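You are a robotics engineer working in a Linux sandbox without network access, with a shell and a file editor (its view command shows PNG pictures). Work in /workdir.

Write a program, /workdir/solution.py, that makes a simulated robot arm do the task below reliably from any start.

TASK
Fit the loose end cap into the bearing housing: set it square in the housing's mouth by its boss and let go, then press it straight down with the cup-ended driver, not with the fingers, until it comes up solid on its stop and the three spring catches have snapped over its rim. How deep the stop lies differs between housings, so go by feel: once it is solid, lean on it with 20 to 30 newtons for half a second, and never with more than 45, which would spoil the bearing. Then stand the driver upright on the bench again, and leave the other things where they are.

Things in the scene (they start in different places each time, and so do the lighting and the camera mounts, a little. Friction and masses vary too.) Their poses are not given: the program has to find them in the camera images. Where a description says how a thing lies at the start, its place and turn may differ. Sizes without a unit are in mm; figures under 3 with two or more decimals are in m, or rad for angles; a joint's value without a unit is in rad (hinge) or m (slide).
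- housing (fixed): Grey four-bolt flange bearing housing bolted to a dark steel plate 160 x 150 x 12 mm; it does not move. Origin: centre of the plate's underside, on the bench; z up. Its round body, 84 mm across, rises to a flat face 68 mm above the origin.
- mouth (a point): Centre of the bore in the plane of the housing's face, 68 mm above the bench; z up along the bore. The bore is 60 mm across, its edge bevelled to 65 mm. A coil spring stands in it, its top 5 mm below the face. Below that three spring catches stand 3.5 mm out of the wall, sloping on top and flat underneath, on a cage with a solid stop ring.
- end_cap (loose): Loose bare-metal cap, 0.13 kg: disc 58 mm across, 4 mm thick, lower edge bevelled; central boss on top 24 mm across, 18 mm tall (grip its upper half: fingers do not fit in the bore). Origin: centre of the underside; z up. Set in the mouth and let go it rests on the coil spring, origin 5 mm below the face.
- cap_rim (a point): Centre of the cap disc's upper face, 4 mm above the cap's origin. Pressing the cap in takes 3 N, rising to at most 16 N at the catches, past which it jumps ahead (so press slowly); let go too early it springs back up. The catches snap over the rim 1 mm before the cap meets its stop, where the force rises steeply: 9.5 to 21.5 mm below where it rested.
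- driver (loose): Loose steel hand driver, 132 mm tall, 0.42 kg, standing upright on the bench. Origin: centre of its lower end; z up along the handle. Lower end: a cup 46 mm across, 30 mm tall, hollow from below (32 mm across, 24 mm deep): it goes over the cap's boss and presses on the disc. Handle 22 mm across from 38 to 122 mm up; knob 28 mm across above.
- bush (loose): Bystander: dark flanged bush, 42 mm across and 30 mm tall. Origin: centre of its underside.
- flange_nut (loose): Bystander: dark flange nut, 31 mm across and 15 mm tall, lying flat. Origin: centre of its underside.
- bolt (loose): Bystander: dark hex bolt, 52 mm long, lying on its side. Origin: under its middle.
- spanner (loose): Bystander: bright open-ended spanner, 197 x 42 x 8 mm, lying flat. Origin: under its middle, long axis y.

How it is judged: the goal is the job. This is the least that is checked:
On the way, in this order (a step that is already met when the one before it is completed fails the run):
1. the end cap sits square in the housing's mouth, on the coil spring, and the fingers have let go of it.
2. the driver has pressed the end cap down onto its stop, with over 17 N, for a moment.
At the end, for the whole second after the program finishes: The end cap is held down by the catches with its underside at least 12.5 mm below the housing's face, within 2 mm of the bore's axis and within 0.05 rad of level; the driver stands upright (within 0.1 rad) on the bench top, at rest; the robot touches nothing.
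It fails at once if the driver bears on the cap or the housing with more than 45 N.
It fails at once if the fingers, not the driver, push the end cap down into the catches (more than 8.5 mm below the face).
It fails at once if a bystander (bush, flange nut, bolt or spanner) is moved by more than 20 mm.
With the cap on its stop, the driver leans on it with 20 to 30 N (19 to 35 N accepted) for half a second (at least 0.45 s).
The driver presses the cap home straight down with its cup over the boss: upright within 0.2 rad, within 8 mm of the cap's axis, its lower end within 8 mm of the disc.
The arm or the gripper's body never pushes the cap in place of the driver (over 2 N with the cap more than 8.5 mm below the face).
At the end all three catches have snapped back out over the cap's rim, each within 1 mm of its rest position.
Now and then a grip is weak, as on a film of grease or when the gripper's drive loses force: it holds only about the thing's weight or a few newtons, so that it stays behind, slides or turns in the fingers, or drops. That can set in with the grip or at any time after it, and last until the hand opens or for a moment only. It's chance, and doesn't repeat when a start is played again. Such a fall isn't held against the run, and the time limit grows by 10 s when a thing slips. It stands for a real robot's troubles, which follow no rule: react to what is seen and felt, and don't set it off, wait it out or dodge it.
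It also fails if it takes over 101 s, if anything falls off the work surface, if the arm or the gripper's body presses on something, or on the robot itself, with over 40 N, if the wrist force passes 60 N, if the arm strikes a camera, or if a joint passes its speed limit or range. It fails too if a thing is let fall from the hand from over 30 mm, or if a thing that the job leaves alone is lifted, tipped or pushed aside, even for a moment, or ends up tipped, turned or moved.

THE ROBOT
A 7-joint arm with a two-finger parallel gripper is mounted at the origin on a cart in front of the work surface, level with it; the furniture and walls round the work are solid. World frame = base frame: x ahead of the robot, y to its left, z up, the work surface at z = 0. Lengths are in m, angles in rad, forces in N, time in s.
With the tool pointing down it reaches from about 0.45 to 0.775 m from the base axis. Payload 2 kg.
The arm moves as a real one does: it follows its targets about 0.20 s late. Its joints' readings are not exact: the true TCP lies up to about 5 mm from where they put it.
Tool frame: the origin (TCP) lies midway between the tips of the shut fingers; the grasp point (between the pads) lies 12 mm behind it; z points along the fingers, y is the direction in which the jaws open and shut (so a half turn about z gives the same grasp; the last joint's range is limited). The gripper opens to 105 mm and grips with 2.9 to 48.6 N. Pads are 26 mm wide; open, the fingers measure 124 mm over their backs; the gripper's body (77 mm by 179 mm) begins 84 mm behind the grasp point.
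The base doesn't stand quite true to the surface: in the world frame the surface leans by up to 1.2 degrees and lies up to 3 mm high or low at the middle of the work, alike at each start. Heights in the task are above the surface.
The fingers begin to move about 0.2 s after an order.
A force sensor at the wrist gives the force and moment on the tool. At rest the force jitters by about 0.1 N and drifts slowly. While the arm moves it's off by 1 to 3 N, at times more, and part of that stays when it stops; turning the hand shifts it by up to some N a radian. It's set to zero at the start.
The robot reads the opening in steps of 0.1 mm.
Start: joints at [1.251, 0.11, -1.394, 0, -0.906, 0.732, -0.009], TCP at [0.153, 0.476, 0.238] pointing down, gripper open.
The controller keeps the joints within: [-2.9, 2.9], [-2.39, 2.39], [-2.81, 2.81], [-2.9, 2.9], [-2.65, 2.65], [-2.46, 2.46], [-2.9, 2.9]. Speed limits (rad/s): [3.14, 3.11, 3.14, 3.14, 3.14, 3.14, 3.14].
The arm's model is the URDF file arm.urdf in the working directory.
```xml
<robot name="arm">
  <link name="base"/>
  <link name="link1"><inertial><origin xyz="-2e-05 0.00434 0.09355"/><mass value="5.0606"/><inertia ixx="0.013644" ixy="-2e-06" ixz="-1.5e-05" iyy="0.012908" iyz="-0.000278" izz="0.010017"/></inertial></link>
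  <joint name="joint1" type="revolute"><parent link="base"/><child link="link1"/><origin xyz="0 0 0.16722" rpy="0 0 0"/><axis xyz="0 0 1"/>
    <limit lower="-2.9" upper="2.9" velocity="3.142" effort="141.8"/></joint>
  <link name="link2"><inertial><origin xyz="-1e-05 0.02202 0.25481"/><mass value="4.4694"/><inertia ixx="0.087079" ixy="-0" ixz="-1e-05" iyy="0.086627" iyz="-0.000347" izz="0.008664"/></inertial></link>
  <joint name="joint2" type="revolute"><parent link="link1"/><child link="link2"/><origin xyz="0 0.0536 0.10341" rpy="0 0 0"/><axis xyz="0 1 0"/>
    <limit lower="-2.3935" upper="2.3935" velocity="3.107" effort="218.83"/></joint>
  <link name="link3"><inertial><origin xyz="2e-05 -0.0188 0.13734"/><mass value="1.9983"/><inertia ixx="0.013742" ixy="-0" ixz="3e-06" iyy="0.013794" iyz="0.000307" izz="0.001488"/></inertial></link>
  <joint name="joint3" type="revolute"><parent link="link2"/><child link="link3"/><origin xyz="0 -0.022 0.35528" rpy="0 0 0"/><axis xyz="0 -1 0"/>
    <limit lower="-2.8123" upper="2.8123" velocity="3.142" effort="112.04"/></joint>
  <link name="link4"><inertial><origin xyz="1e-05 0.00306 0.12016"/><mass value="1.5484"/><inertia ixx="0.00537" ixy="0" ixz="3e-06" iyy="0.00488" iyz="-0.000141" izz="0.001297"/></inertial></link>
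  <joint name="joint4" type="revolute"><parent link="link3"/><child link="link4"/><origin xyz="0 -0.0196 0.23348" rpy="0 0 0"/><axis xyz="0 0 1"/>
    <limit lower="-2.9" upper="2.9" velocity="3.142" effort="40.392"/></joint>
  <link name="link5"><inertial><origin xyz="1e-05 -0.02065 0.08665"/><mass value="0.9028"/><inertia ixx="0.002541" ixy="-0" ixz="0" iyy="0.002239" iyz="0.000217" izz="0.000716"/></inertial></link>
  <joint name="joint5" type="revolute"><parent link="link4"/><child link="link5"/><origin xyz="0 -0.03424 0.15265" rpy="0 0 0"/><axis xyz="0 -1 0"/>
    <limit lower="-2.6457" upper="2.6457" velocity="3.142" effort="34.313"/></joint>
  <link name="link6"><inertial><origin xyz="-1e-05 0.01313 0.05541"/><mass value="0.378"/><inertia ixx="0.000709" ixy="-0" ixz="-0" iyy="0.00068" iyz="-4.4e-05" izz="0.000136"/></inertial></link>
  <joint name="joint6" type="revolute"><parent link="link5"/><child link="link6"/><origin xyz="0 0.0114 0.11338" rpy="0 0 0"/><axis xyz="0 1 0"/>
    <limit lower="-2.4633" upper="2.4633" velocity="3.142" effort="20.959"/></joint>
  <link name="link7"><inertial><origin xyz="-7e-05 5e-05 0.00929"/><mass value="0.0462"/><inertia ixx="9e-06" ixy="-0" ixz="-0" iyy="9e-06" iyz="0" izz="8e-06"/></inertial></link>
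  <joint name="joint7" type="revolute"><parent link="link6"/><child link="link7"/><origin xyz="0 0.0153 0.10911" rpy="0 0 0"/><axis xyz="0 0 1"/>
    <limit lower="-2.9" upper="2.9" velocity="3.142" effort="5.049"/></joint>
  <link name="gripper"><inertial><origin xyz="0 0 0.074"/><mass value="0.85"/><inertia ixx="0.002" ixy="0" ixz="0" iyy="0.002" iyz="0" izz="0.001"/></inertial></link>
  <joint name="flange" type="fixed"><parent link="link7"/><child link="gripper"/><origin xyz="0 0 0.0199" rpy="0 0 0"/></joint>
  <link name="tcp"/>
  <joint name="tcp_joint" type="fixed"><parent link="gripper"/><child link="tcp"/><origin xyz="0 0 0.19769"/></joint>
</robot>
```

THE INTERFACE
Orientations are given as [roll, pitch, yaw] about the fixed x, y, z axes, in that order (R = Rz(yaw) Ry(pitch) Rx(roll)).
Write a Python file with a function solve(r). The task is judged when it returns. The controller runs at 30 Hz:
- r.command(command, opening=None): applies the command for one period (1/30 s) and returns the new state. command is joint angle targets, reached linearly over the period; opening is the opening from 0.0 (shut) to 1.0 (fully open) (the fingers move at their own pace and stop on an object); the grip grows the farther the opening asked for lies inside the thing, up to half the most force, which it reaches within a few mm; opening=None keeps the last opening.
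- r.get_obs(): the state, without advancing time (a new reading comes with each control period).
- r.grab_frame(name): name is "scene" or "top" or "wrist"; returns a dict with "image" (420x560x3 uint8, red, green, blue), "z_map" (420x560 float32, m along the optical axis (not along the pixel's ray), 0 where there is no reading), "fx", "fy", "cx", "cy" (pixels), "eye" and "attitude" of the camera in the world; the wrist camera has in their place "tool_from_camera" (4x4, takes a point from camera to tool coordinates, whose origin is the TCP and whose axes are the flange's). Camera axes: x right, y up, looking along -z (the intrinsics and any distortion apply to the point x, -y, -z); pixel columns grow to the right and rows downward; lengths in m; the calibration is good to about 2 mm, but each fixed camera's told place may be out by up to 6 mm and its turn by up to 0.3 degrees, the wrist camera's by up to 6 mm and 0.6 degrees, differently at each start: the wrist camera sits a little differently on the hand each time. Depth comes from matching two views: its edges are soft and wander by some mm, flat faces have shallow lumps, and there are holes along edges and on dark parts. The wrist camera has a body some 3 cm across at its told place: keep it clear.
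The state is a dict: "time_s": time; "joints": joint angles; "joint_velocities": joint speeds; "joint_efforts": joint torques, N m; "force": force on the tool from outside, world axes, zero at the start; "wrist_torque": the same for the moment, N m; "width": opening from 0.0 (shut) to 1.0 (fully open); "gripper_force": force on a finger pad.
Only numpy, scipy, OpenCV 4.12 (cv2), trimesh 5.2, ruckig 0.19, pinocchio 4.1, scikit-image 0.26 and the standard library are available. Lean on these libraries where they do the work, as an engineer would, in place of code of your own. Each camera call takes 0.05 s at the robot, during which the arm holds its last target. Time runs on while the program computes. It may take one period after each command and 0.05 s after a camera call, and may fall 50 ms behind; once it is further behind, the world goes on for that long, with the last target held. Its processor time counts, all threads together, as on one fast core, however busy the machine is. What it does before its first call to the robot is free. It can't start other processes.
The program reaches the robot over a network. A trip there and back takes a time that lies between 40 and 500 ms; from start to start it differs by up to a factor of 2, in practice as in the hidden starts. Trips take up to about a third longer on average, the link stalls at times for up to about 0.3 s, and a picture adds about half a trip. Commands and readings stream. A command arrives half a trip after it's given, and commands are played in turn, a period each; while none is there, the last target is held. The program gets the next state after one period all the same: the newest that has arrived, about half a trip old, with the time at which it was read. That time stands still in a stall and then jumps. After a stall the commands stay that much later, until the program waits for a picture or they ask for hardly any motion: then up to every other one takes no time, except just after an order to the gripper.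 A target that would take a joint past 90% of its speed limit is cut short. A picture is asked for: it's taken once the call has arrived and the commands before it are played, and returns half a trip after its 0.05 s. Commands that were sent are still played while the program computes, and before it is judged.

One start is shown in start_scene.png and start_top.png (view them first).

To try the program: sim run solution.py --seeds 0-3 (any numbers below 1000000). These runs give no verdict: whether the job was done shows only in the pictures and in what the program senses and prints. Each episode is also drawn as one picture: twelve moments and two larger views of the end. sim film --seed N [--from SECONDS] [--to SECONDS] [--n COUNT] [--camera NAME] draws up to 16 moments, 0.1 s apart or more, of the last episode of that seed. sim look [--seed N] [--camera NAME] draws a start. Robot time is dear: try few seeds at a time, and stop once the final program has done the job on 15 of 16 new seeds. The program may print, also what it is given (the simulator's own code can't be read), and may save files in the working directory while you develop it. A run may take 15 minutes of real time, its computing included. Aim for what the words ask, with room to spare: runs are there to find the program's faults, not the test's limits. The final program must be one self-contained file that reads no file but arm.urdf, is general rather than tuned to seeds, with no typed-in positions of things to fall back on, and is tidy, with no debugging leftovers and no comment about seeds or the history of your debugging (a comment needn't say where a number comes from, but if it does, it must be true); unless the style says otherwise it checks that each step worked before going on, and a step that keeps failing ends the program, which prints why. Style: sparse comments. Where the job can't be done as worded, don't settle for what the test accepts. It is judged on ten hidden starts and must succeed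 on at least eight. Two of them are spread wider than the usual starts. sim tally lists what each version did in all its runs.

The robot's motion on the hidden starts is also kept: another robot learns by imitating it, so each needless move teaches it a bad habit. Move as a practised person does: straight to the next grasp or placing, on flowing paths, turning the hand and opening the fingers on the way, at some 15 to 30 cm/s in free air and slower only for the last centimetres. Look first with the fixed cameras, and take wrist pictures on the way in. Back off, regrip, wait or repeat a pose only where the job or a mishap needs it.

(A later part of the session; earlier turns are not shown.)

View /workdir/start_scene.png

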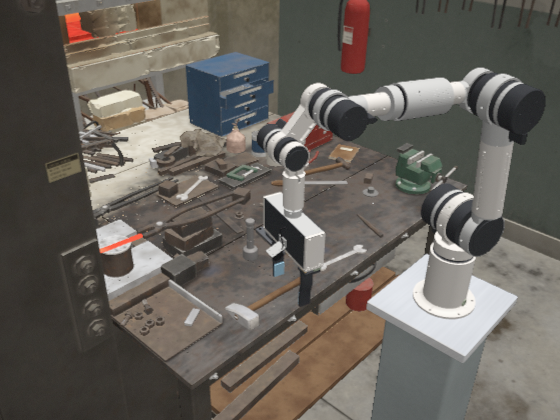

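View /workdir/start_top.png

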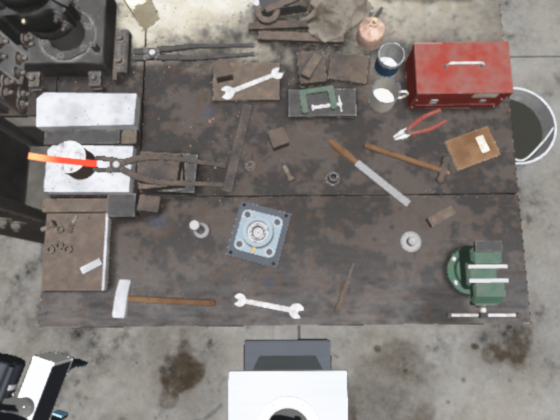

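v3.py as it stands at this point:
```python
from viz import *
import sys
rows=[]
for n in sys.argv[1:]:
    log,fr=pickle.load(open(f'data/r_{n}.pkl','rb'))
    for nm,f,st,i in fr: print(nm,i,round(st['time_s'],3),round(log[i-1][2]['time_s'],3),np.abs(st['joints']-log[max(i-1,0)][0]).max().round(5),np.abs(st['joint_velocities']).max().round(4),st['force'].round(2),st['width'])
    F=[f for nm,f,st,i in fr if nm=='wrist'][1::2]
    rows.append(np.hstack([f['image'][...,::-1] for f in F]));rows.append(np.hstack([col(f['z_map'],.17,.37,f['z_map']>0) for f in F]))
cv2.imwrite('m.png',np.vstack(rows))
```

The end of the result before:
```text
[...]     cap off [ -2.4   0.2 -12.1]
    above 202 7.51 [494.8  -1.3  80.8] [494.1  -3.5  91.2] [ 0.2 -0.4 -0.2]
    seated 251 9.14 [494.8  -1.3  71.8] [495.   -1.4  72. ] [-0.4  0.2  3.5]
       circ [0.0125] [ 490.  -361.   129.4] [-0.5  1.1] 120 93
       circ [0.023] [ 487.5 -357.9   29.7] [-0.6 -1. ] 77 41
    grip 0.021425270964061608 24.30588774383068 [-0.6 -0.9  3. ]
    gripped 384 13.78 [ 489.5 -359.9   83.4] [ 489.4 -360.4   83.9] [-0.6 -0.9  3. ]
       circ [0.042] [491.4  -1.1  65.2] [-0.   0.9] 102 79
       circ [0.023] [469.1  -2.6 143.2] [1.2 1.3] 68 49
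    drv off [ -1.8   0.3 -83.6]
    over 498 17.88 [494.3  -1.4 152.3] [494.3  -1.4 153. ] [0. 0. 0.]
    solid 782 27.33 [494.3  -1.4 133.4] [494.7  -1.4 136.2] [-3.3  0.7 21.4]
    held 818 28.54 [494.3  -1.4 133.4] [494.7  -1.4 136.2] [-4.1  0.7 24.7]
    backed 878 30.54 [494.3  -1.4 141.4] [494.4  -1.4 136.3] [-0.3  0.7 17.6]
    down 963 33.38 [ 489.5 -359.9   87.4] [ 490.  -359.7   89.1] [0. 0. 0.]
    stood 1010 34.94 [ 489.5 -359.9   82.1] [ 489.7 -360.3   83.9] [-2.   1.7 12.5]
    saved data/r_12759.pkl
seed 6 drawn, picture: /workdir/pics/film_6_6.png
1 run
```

```bash
cd /workdir; cat > plot.py <<'E'
exec(open('solution.py').read().split('\nclass Job')[0])
import pickle,sys
class R:
    def get_obs(s): return {'joints':np.zeros(7),'force':np.zeros(3)}
def load(n):
    log,fr=pickle.load(open(f'data/r_{n}.pkl','rb'));a=Arm(R());f=fr[0][1]
    a.bench=bench_frame(View(f,rigid(Rotation.from_euler('xyz',f['attitude']).as_matrix(),f['eye'])))
    return log,fr,a
if __name__=='__main__':
    log,fr,a=load(sys.argv[1])
    for rg in sys.argv[2:]:
        for i in range(*map(int,rg.split(':'))):
            if i>=len(log):break
            q,o,s=log[i];c=a.pose(q)[:3,3]*1000;m=a.pose(s['joints'])[:3,3]*1000
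            print('%4d %6.2f cmd %6.1f %6.1f %6.2f meas %6.1f %6.1f %6.2f F %5.1f %5.1f %5.1f M %5.2f %5.2f o %.2f w %5.1f g %4.1f'%(i,s['time_s'],*c,*m,*s['force'],*s['wrist_torque'][:2],o,s['width']*105,s['gripper_force']))
        print()
E
python plot.py 12759 90:135:3 195:270:3 490:900:5 955:1030:3
python - <<'E'
import pickle,numpy as np,cv2
log,fr=pickle.load(open('/workdir/data/r_12759.pkl','rb'))
F=[f['image'][...,::-1] for n,f,s,i in fr]
cv2.imwrite('/workdir/m.png',np.vstack([np.hstack(F[:3]),np.hstack(F[3:6])]))
E
```

View /workdir/m.png

View /workdir/pics/film_6_6.png

```text
  90   3.61 cmd  400.1  265.6  13.48 meas  396.3  263.0  45.66 F  -0.2  -0.4   0.6 M  0.00  0.02 o 0.44 w  46.1 g  0.0
  93   3.71 cmd  400.1  265.6  10.74 meas  399.7  265.4  34.11 F  -0.2  -0.2  -0.3 M -0.01  0.03 o 0.44 w  46.1 g  0.0
  96   3.80 cmd  400.1  265.6  10.44 meas  402.7  267.3  25.25 F   0.5   0.5   0.3 M  0.02 -0.02 o 0.44 w  46.1 g  0.0
  99   3.91 cmd  400.1  265.6  10.44 meas  401.6  266.6  16.46 F  -0.1   0.3  -0.6 M -0.01  0.03 o 0.00 w  46.1 g  0.0
 102   4.01 cmd  400.1  265.6  10.44 meas  400.7  266.1  12.68 F  -0.0   0.0  -0.4 M -0.00  0.03 o 0.00 w  46.1 g  0.0
 105   4.11 cmd  400.1  265.6  10.44 meas  400.8  266.0  11.68 F   0.0  -0.3   0.1 M  0.01  0.02 o 0.00 w  45.8 g  0.0
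 108   4.21 cmd  400.1  265.6  10.44 meas  400.9  265.8  11.35 F  -0.0  -0.0   0.2 M  0.01  0.01 o 0.00 w  34.0 g  0.0
 111   4.30 cmd  400.1  265.6  10.44 meas  400.8  265.7  11.15 F  -0.5   0.1   2.9 M  0.03  0.14 o 0.00 w  23.2 g 24.3
 114   4.39 cmd  400.1  265.6  10.44 meas  400.8  265.7  11.14 F  -0.5   0.1   2.8 M  0.03  0.12 o 0.00 w  23.2 g 24.3
 117   4.50 cmd  400.1  265.6  11.12 meas  400.8  265.7  11.15 F  -0.4   0.1   2.8 M  0.02  0.11 o 0.00 w  23.2 g 24.3
 120   4.61 cmd  400.1  265.6  15.13 meas  400.8  265.7  11.13 F  -0.7  -0.2   6.1 M  0.01  0.17 o 0.00 w  23.2 g 24.3
 123   4.70 cmd  400.2  265.5  25.43 meas  400.8  265.7  11.10 F  -0.7  -0.2   7.8 M -0.02  0.13 o 0.00 w  23.2 g 24.3
 126   4.81 cmd  400.6  264.0  42.77 meas  400.8  265.8  11.10 F   0.1  -0.4   7.5 M -0.04  0.01 o 0.00 w  23.2 g 24.3
 129   4.91 cmd  402.1  257.9  65.04 meas  399.6  264.9  12.50 F   1.3   0.9  -2.8 M  0.05 -0.05 o 0.00 w  23.2 g 24.3
 132   5.01 cmd  405.6  244.8  86.06 meas  395.9  262.0  22.14 F   0.5  -0.2  -2.3 M -0.03  0.12 o 0.00 w  23.2 g 24.3

 195   7.31 cmd  494.8   -1.3  83.79 meas  486.6   -4.1 105.08 F   0.4   0.1  -0.5 M  0.01 -0.02 o 0.00 w  23.2 g 24.3
 198   7.40 cmd  494.8   -1.3  81.11 meas  490.2   -4.2  98.51 F   0.6   0.1  -0.4 M -0.01  0.02 o 0.00 w  23.2 g 24.3
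 201   7.51 cmd  494.8   -1.3  80.82 meas  494.1   -3.5  91.16 F   0.0  -0.6  -1.9 M  0.00  0.02 o 0.00 w  23.2 g 24.3
 204   7.59 cmd  494.8   -1.3  80.02 meas  496.9   -2.8  87.84 F  -0.0  -0.7  -1.1 M  0.01 -0.04 o 0.00 w  23.2 g 24.3
 207   7.69 cmd  494.8   -1.3  79.22 meas  496.7   -2.1  84.50 F   0.4  -0.0  -1.4 M  0.01  0.02 o 0.00 w  23.2 g 24.3
 210   7.80 cmd  494.8   -1.3  78.42 meas  495.8   -1.7  82.29 F   0.0  -0.3  -1.2 M  0.01  0.02 o 0.00 w  23.2 g 24.3
 213   7.91 cmd  494.8   -1.3  77.62 meas  495.5   -1.5  80.93 F   0.2  -0.3  -1.2 M  0.01  0.02 o 0.00 w  23.2 g 24.3
 216   7.99 cmd  494.8   -1.3  76.82 meas  495.3   -1.4  79.97 F   0.1  -0.2  -1.4 M  0.02  0.03 o 0.00 w  23.2 g 24.3
 219   8.11 cmd  494.8   -1.3  76.02 meas  495.1   -1.3  78.73 F   0.0  -0.3  -1.1 M  0.01  0.03 o 0.00 w  23.2 g 24.3
 222   8.20 cmd  494.8   -1.3  75.22 meas  494.9   -1.3  77.85 F   0.1  -0.5  -1.3 M  0.01  0.02 o 0.00 w  23.2 g 24.3
 225   8.31 cmd  494.8   -1.3  74.42 meas  494.9   -1.3  76.88 F   0.1  -0.5  -1.3 M  0.01  0.01 o 0.00 w  23.2 g 24.3
 228   8.41 cmd  494.8   -1.3  73.62 meas  494.8   -1.3  76.03 F  -0.0  -0.1  -1.4 M -0.01  0.02 o 0.00 w  23.2 g 24.3
 231   8.51 cmd  494.8   -1.3  72.82 meas  494.8   -1.3  75.21 F   0.0  -0.2  -1.3 M  0.00  0.02 o 0.00 w  23.2 g 24.3
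 234   8.61 cmd  494.8   -1.3  72.02 meas  494.8   -1.3  74.39 F   0.1  -0.3  -1.3 M  0.02  0.03 o 0.00 w  23.2 g 24.3
 237   8.71 cmd  494.8   -1.3  71.75 meas  494.8   -1.3  73.58 F   0.2  -0.2  -0.8 M  0.02  0.02 o 0.00 w  23.2 g 24.3
 240   8.80 cmd  494.8   -1.3  71.75 meas  494.8   -1.3  73.05 F  -0.5  -0.1   1.6 M  0.00  0.14 o 0.00 w  23.2 g 24.3
 243   8.91 cmd  494.8   -1.3  71.75 meas  495.0   -1.3  72.52 F  -0.5  -0.4   2.0 M -0.01  0.13 o 0.00 w  23.2 g 24.3
 246   9.00 cmd  494.8   -1.3  71.75 meas  495.0   -1.3  72.17 F  -0.3   0.0   2.1 M  0.01  0.11 o 0.00 w  23.2 g 24.3
 249   9.09 cmd  494.8   -1.3  71.75 meas  495.0   -1.3  72.01 F  -0.1  -0.2   2.0 M  0.03  0.09 o 0.00 w  23.2 g 24.3
 252   9.21 cmd  494.8   -1.3  71.75 meas  495.0   -1.3  71.92 F  -0.3  -1.1   2.1 M -0.15  0.08 o 0.44 w  23.2 g 24.3
 255   9.29 cmd  494.8   -1.3  71.75 meas  495.1   -1.1  71.89 F  -0.1  -1.0   2.1 M -0.14  0.06 o 0.44 w  23.2 g 24.3
 258   9.41 cmd  494.8   -1.3  71.75 meas  495.1   -1.1  71.85 F   0.2  -0.9   2.2 M -0.15  0.03 o 0.44 w  23.2 g 24.3
 261   9.51 cmd  494.8   -1.3  71.75 meas  494.9   -1.1  71.69 F   0.1  -0.4   0.1 M  0.00  0.02 o 0.44 w  27.8 g  0.0
 264   9.61 cmd  494.8   -1.3  72.01 meas  494.7   -1.1  71.45 F   0.3  -0.4   0.2 M  0.01  0.02 o 0.53 w  42.0 g  0.0
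 267   9.71 cmd  494.8   -1.3  74.54 meas  494.7   -1.1  71.43 F   0.1  -0.2   0.1 M  0.01  0.00 o 0.53 w  45.5 g  0.0

 490  17.63 cmd  494.3   -1.4 152.34 meas  494.4   -1.4 158.70 F  -0.2  -0.2  -4.6 M -0.00  0.04 o 0.00 w  21.4 g 24.3
 495  17.81 cmd  494.3   -1.4 152.34 meas  494.1   -1.4 153.28 F   0.1  -0.3  -4.0 M  0.01  0.03 o 0.00 w  21.4 g 24.3
 500  17.96 cmd  494.3   -1.4 152.14 meas  494.5   -1.4 152.83 F   0.2  -0.3  -3.8 M  0.01  0.03 o 0.00 w  21.4 g 24.3
 505  18.14 cmd  494.3   -1.4 151.81 meas  494.4   -1.4 152.60 F   0.3  -0.3  -3.7 M  0.00  0.03 o 0.00 w  21.4 g 24.3
 510  18.31 cmd  494.3   -1.4 151.48 meas  494.4   -1.4 152.37 F   0.2  -0.2  -3.7 M -0.01  0.04 o 0.00 w  21.4 g 24.3
 515  18.48 cmd  494.3   -1.4 151.14 meas  494.2   -1.4 151.62 F   0.1  -0.1  -3.8 M  0.00  0.03 o 0.00 w  21.4 g 24.3
 520  18.64 cmd  494.3   -1.4 150.81 meas  494.2   -1.4 151.32 F   0.2  -0.2  -3.7 M -0.00  0.03 o 0.00 w  21.4 g 24.3
 525  18.80 cmd  494.3   -1.4 150.48 meas  494.3   -1.4 151.14 F  -0.0  -0.0  -2.6 M  0.01  0.07 o 0.00 w  21.4 g 24.3
 530  18.97 cmd  494.3   -1.4 150.14 meas  494.3   -1.4 150.98 F  -0.2  -0.1  -2.2 M  0.00  0.09 o 0.00 w  21.4 g 24.3
 535  19.14 cmd  494.3   -1.4 149.81 meas  494.3   -1.4 150.68 F  -0.2  -0.1  -2.1 M  0.02  0.09 o 0.00 w  21.4 g 24.3
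 540  19.30 cmd  494.3   -1.4 149.48 meas  494.3   -1.4 150.02 F   0.0   0.1  -2.0 M  0.05  0.08 o 0.00 w  21.4 g 24.3
 545  19.47 cmd  494.3   -1.4 149.14 meas  494.3   -1.4 149.69 F  -0.0   0.1  -1.8 M  0.05  0.07 o 0.00 w  21.4 g 24.3
 550  19.64 cmd  494.3   -1.4 148.81 meas  494.3   -1.4 149.40 F  -0.0   0.2  -1.6 M  0.06  0.06 o 0.00 w  21.4 g 24.3
 555  19.81 cmd  494.3   -1.4 148.48 meas  494.3   -1.4 149.07 F   0.0  -0.0  -1.6 M  0.08  0.06 o 0.00 w  21.4 g 24.3
 560  19.97 cmd  494.3   -1.4 148.14 meas  494.3   -1.4 148.76 F   0.1   0.2  -1.4 M  0.09  0.07 o 0.00 w  21.4 g 24.3
 565  20.14 cmd  494.3   -1.4 147.81 meas  494.3   -1.4 148.42 F   0.1   0.3  -1.2 M  0.11  0.05 o 0.00 w  21.4 g 24.3
 570  20.15 cmd  494.3   -1.4 147.48 meas  494.3   -1.4 148.40 F   0.1   0.4  -1.2 M  0.11  0.06 o 0.00 w  21.4 g 24.3
 575  20.48 cmd  494.3   -1.4 147.14 meas  494.3   -1.4 147.87 F   0.1   0.4  -1.2 M  0.13  0.06 o 0.00 w  21.4 g 24.3
 580  20.62 cmd  494.3   -1.4 146.81 meas  494.3   -1.4 147.56 F  -0.1   0.2  -1.1 M  0.13  0.07 o 0.00 w  21.4 g 24.3
 585  20.80 cmd  494.3   -1.4 146.48 meas  494.3   -1.4 147.12 F   0.0   0.2  -1.0 M  0.12  0.06 o 0.00 w  21.4 g 24.3
 590  20.98 cmd  494.3   -1.4 146.14 meas  494.3   -1.4 146.77 F  -0.0   0.4  -0.9 M  0.12  0.05 o 0.00 w  21.4 g 24.3
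 595  21.14 cmd  494.3   -1.4 145.81 meas  494.3   -1.4 146.43 F  -0.0   0.4  -0.8 M  0.13  0.06 o 0.00 w  21.4 g 24.3
 600  21.31 cmd  494.3   -1.4 145.48 meas  494.3   -1.4 146.10 F   0.2   0.3  -0.7 M  0.14  0.06 o 0.00 w  21.4 g 24.3
 605  21.48 cmd  494.3   -1.4 145.14 meas  494.3   -1.4 145.76 F   0.0   0.3  -0.5 M  0.16  0.06 o 0.00 w  21.4 g 24.3
 610  21.63 cmd  494.3   -1.4 144.81 meas  494.3   -1.4 145.45 F   0.0   0.3  -0.6 M  0.16  0.06 o 0.00 w  21.4 g 24.3
 615  21.81 cmd  494.3   -1.4 144.48 meas  494.3   -1.4 145.09 F  -0.0   0.3  -0.3 M  0.14  0.05 o 0.00 w  21.4 g 24.3
 620  21.97 cmd  494.3   -1.4 144.14 meas  494.3   -1.4 144.78 F  -0.1   0.4  -0.4 M  0.15  0.06 o 0.00 w  21.4 g 24.3
 625  22.13 cmd  494.3   -1.4 143.81 meas  494.3   -1.4 144.44 F  -0.2   0.4  -0.1 M  0.17  0.07 o 0.00 w  21.4 g 24.3
 630  22.30 cmd  494.3   -1.4 143.48 meas  494.3   -1.4 144.11 F  -0.1   0.5  -0.1 M  0.16  0.06 o 0.00 w  21.4 g 24.3
 635  22.47 cmd  494.3   -1.4 143.14 meas  494.3   -1.4 143.80 F  -0.1   0.5   0.2 M  0.15  0.08 o 0.00 w  21.4 g 24.3
 640  22.64 cmd  494.3   -1.4 142.81 meas  494.3   -1.4 143.53 F  -0.4   0.4   0.9 M  0.15  0.11 o 0.00 w  21.4 g 24.3
 645  22.81 cmd  494.3   -1.4 142.48 meas  494.3   -1.4 143.29 F  -0.6  -0.1   2.2 M  0.02  0.17 o 0.00 w  21.4 g 24.3
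 650  22.98 cmd  494.3   -1.4 142.14 meas  494.4   -1.4 143.03 F  -0.9  -0.8   3.6 M -0.26  0.23 o 0.00 w  21.6 g 24.3
 655  23.14 cmd  494.3   -1.4 141.81 meas  494.4   -1.4 142.69 F  -1.2  -0.9   4.2 M -0.24  0.24 o 0.00 w  21.6 g 24.3
 660  23.29 cmd  494.3   -1.4 141.48 meas  494.4   -1.4 142.39 F  -1.0  -0.9   5.4 M -0.23  0.27 o 0.00 w  21.6 g 24.3
 665  23.47 cmd  494.3   -1.4 141.14 meas  494.5   -1.4 142.14 F  -1.1  -0.9   6.2 M -0.23  0.29 o 0.00 w  21.6 g 24.3
 670  23.64 cmd  494.3   -1.4 140.81 meas  494.5   -1.4 141.85 F  -1.1  -0.8   6.6 M -0.19  0.30 o 0.00 w  21.6 g 24.3
 675  23.81 cmd  494.3   -1.4 140.48 meas  494.5   -1.4 141.56 F  -1.4  -0.7   6.6 M -0.19  0.32 o 0.00 w  21.6 g 24.3
 680  23.97 cmd  494.3   -1.4 140.14 meas  494.5   -1.4 141.29 F  -1.2  -0.9   6.8 M -0.17  0.34 o 0.00 w  21.6 g 24.3
 685  24.13 cmd  494.3   -1.4 139.81 meas  494.6   -1.4 141.01 F  -1.3  -0.7   7.3 M -0.16  0.37 o 0.00 w  21.6 g 24.3
 690  24.30 cmd  494.3   -1.4 139.48 meas  494.6   -1.4 140.72 F  -1.2  -0.8   7.4 M -0.15  0.35 o 0.00 w  21.6 g 24.3
 695  24.47 cmd  494.3   -1.4 139.14 meas  494.6   -1.4 140.43 F  -1.3  -0.7   7.6 M -0.14  0.37 o 0.00 w  21.6 g 24.3
 700  24.64 cmd  494.3   -1.4 138.81 meas  494.6   -1.4 139.79 F  -0.9  -0.5   5.8 M -0.11  0.22 o 0.00 w  21.6 g 24.3
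 705  24.81 cmd  494.3   -1.4 138.48 meas  494.7   -1.4 139.50 F  -0.6  -0.5   3.2 M -0.12  0.17 o 0.00 w  21.6 g 24.3
 710  24.97 cmd  494.3   -1.4 138.14 meas  494.5   -1.4 138.54 F   0.1  -0.5   2.5 M -0.07  0.04 o 0.00 w  21.6 g 24.3
 715  25.14 cmd  494.3   -1.4 137.81 meas  494.5   -1.4 138.39 F   0.1  -0.3   2.8 M -0.06  0.02 o 0.00 w  21.6 g 24.3
 720  25.29 cmd  494.3   -1.4 137.48 meas  494.4   -1.4 138.18 F   0.3  -0.2   3.1 M -0.06 -0.04 o 0.00 w  21.6 g 24.3
 725  25.47 cmd  494.3   -1.4 137.14 meas  494.4   -1.4 137.66 F   0.7  -0.6   0.4 M -0.20 -0.10 o 0.00 w  21.6 g 24.3
 730  25.63 cmd  494.3   -1.4 136.81 meas  494.4   -1.4 137.31 F   0.3  -0.4   1.8 M -0.12 -0.07 o 0.00 w  21.6 g 24.3
 735  25.80 cmd  494.3   -1.4 136.48 meas  494.4   -1.4 137.31 F   0.3  -0.3   1.8 M -0.13 -0.05 o 0.00 w  21.6 g 24.3
 740  25.96 cmd  494.3   -1.4 136.14 meas  494.3   -1.4 136.92 F   0.8  -0.5   2.0 M -0.11 -0.15 o 0.00 w  21.6 g 24.3
 745  26.14 cmd  494.3   -1.4 135.81 meas  494.4   -1.4 136.37 F   0.4  -0.4   4.8 M -0.09 -0.09 o 0.00 w  21.6 g 24.3
 750  26.31 cmd  494.3   -1.4 135.48 meas  494.4   -1.4 136.36 F   0.2  -0.1   5.3 M -0.08 -0.01 o 0.00 w  21.6 g 24.3
 755  26.47 cmd  494.3   -1.4 135.14 meas  494.4   -1.4 136.36 F  -0.0  -0.1   5.6 M -0.07  0.06 o 0.00 w  21.6 g 24.3
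 760  26.64 cmd  494.3   -1.4 134.81 meas  494.5   -1.4 136.31 F  -1.2   0.4   9.9 M  0.02  0.29 o 0.00 w  21.6 g 24.3
 765  26.81 cmd  494.3   -1.4 134.48 meas  494.5   -1.4 136.31 F  -1.5   0.2   9.9 M  0.01  0.34 o 0.00 w  21.6 g 24.3
 770  26.98 cmd  494.3   -1.4 134.14 meas  494.6   -1.4 136.28 F  -2.1   0.4  13.7 M  0.04  0.48 o 0.00 w  21.6 g 24.3
 775  27.14 cmd  494.3   -1.4 133.81 meas  494.6   -1.4 136.28 F  -2.4   0.4  13.5 M  0.04  0.53 o 0.00 w  21.6 g 24.3
 780  27.31 cmd  494.3   -1.4 133.48 meas  494.7   -1.4 136.25 F  -3.1   0.5  17.5 M  0.07  0.67 o 0.00 w  21.6 g 24.3
 785  27.48 cmd  494.3   -1.4 133.41 meas  494.7   -1.4 136.25 F  -3.4   0.5  17.3 M  0.05  0.72 o 0.00 w  21.6 g 24.3
 790  27.64 cmd  494.3   -1.4 133.41 meas  494.7   -1.4 136.22 F  -3.8   0.6  20.9 M  0.06  0.82 o 0.00 w  21.6 g 24.3
 795  27.80 cmd  494.3   -1.4 133.41 meas  494.7   -1.4 136.22 F  -3.8   0.5  20.8 M  0.08  0.83 o 0.00 w  21.6 g 24.3
 800  27.97 cmd  494.3   -1.4 133.41 meas  494.7   -1.4 136.22 F  -3.9   0.6  20.8 M  0.08  0.83 o 0.00 w  21.6 g 24.3
 805  28.14 cmd  494.3   -1.4 133.41 meas  494.7   -1.4 136.22 F  -3.9   0.6  20.9 M  0.07  0.83 o 0.00 w  21.6 g 24.3
 810  28.30 cmd  494.3   -1.4 133.41 meas  494.7   -1.4 136.22 F  -3.7   0.5  20.7 M  0.08  0.83 o 0.00 w  21.6 g 24.3
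 815  28.48 cmd  494.3   -1.4 133.41 meas  494.7   -1.4 136.22 F  -3.8   0.5  20.8 M  0.08  0.84 o 0.00 w  21.6 g 24.3
 820  28.63 cmd  494.3   -1.4 133.81 meas  494.7   -1.4 136.22 F  -3.8   0.5  20.8 M  0.07  0.81 o 0.00 w  21.6 g 24.3
 825  28.80 cmd  494.3   -1.4 134.48 meas  494.7   -1.4 136.22 F  -3.9   0.6  20.7 M  0.08  0.84 o 0.00 w  21.6 g 24.3
 830  28.98 cmd  494.3   -1.4 135.14 meas  494.7   -1.4 136.22 F  -3.9   0.6  20.7 M  0.07  0.83 o 0.00 w  21.6 g 24.3
 835  29.14 cmd  494.3   -1.4 135.81 meas  494.7   -1.4 136.22 F  -3.8   0.5  20.6 M  0.08  0.83 o 0.00 w  21.6 g 24.3
 840  29.31 cmd  494.3   -1.4 136.48 meas  494.7   -1.4 136.22 F  -3.9   0.5  20.7 M  0.07  0.82 o 0.00 w  21.6 g 24.3
 845  29.48 cmd  494.3   -1.4 137.14 meas  494.7   -1.4 136.22 F  -3.9   0.6  20.7 M  0.06  0.83 o 0.00 w  21.6 g 24.3
 850  29.62 cmd  494.3   -1.4 137.81 meas  494.7   -1.4 136.22 F  -3.9   0.6  20.7 M  0.07  0.83 o 0.00 w  21.6 g 24.3
 855  29.79 cmd  494.3   -1.4 138.48 meas  494.7   -1.4 136.22 F  -3.9   0.6  20.7 M  0.06  0.82 o 0.00 w  21.6 g 24.3
 860  29.98 cmd  494.3   -1.4 139.14 meas  494.6   -1.4 136.22 F  -2.6   0.6  20.0 M  0.07  0.56 o 0.00 w  21.6 g 24.3
 865  30.13 cmd  494.3   -1.4 139.81 meas  494.5   -1.4 136.23 F  -1.9   0.7  19.3 M  0.07  0.38 o 0.00 w  21.6 g 24.3
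 870  30.31 cmd  494.3   -1.4 140.48 meas  494.4   -1.4 136.24 F  -1.1   0.5  18.2 M  0.07  0.14 o 0.00 w  21.6 g 24.3
 875  30.46 cmd  494.3   -1.4 141.14 meas  494.4   -1.4 136.26 F  -0.1   0.6  14.8 M  0.05 -0.01 o 0.00 w  21.6 g 24.3
 880  30.63 cmd  494.3   -1.4 142.10 meas  494.3   -1.4 136.30 F   0.5   0.3  10.5 M  0.04 -0.18 o 0.00 w  21.6 g 24.3
 885  30.81 cmd  494.3   -1.4 152.07 meas  494.3   -1.4 136.35 F   1.4   0.1   6.3 M -0.02 -0.35 o 0.00 w  21.6 g 24.3
 890  30.98 cmd  494.2   -2.6 170.47 meas  493.0   -1.4 138.19 F   1.1  -0.4  -4.9 M  0.05 -0.06 o 0.00 w  21.6 g 24.3
 895  31.14 cmd  494.0  -19.2 177.98 meas  492.7   -1.3 148.21 F   0.8  -1.3  -5.0 M -0.02 -0.03 o 0.00 w  21.6 g 24.3

 955  33.12 cmd  489.5 -359.9  87.41 meas  488.9 -358.7  96.61 F  -0.2  -0.2  -4.8 M  0.05  0.06 o 0.00 w  21.6 g 24.3
 958  33.24 cmd  489.5 -359.9  87.41 meas  489.4 -359.3  90.65 F  -0.1  -0.6  -3.9 M -0.03  0.06 o 0.00 w  21.6 g 24.3
 961  33.33 cmd  489.5 -359.9  87.41 meas  489.9 -359.6  89.37 F   0.2  -0.1  -3.8 M -0.02  0.04 o 0.00 w  21.6 g 24.2
 964  33.44 cmd  489.5 -359.9  87.08 meas  490.0 -359.8  88.73 F  -0.2  -0.7  -3.8 M -0.02  0.05 o 0.00 w  21.6 g 24.3
 967  33.54 cmd  489.5 -359.9  86.58 meas  489.9 -359.7  88.23 F   0.1  -0.4  -3.8 M -0.01  0.06 o 0.00 w  21.6 g 24.3
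 970  33.64 cmd  489.5 -359.9  86.08 meas  489.8 -359.7  87.79 F  -0.0  -0.2  -3.7 M -0.01  0.04 o 0.00 w  21.6 g 24.3
 973  33.73 cmd  489.5 -359.9  85.58 meas  489.5 -360.0  87.28 F   0.1  -0.4  -3.9 M -0.00  0.02 o 0.00 w  21.6 g 24.3
 976  33.84 cmd  489.5 -359.9  85.08 meas  489.3 -360.1  86.63 F   0.3  -0.4  -3.5 M  0.02  0.03 o 0.00 w  21.6 g 24.3
 979  33.93 cmd  489.5 -359.9  84.58 meas  489.3 -360.1  86.11 F   0.4  -0.2  -3.5 M -0.00  0.03 o 0.00 w  21.6 g 24.2
 982  34.03 cmd  489.5 -359.9  84.08 meas  489.3 -360.1  85.58 F   0.4  -0.1  -3.7 M -0.01  0.05 o 0.00 w  21.6 g 24.2
 985  34.14 cmd  489.5 -359.9  83.58 meas  489.3 -360.1  85.03 F   0.1  -0.4  -3.7 M -0.03  0.06 o 0.00 w  21.6 g 24.3
 988  34.24 cmd  489.5 -359.9  83.08 meas  489.3 -360.1  84.52 F   0.1  -0.6  -4.0 M -0.03  0.07 o 0.00 w  21.6 g 24.3
 991  34.34 cmd  489.5 -359.9  82.58 meas  489.3 -360.2  84.02 F   0.2  -0.5  -3.9 M -0.03  0.06 o 0.00 w  21.6 g 24.3
 994  34.43 cmd  489.5 -359.9  82.08 meas  489.4 -360.2  83.97 F  -0.2   0.3  -0.2 M  0.12  0.15 o 0.00 w  21.6 g 24.3
 997  34.54 cmd  489.5 -359.9  82.08 meas  489.4 -360.3  83.94 F  -0.5   1.1   3.7 M  0.29  0.28 o 0.00 w  21.6 g 24.3
1000  34.64 cmd  489.5 -359.9  82.08 meas  489.6 -360.3  83.90 F  -1.6   1.3   7.7 M  0.27  0.53 o 0.00 w  21.6 g 24.3
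1003  34.74 cmd  489.5 -359.9  82.08 meas  489.7 -360.3  83.88 F  -1.8   1.3   8.5 M  0.27  0.57 o 0.00 w  21.6 g 24.3
1006  34.84 cmd  489.5 -359.9  82.08 meas  489.7 -360.3  83.88 F  -1.9   1.4   8.5 M  0.29  0.59 o 0.00 w  21.6 g 24.3
1009  34.94 cmd  489.5 -359.9  82.08 meas  489.7 -360.3  83.88 F  -2.0   1.2   8.6 M  0.31  0.60 o 0.00 w  21.6 g 24.3
1012  35.04 cmd  489.5 -359.9  82.08 meas  489.7 -360.3  83.88 F  -2.0   1.3   8.8 M  0.30  0.62 o 0.53 w  21.6 g 24.3
1015  35.13 cmd  489.5 -359.9  82.08 meas  489.7 -360.3  83.88 F  -2.2   1.4   8.7 M  0.30  0.61 o 0.53 w  21.6 g 24.3
1018  35.23 cmd  489.5 -359.9  82.08 meas  489.7 -360.3  83.88 F  -2.1   1.3   8.7 M  0.29  0.60 o 0.53 w  21.6 g 24.3
1021  35.33 cmd  489.5 -359.9  82.08 meas  490.4 -360.9  83.15 F   0.6  -0.2   0.1 M  0.00 -0.01 o 0.53 w  28.6 g  0.0
1024  35.44 cmd  489.5 -359.9  82.72 meas  489.9 -360.5  82.04 F   0.3  -0.2   0.1 M  0.02  0.03 o 0.53 w  47.4 g  0.0
1027  35.54 cmd  489.5 -359.9  86.72 meas  489.8 -360.4  81.93 F   0.0  -0.2  -0.0 M  0.01  0.03 o 0.53 w  54.9 g  0.0
```

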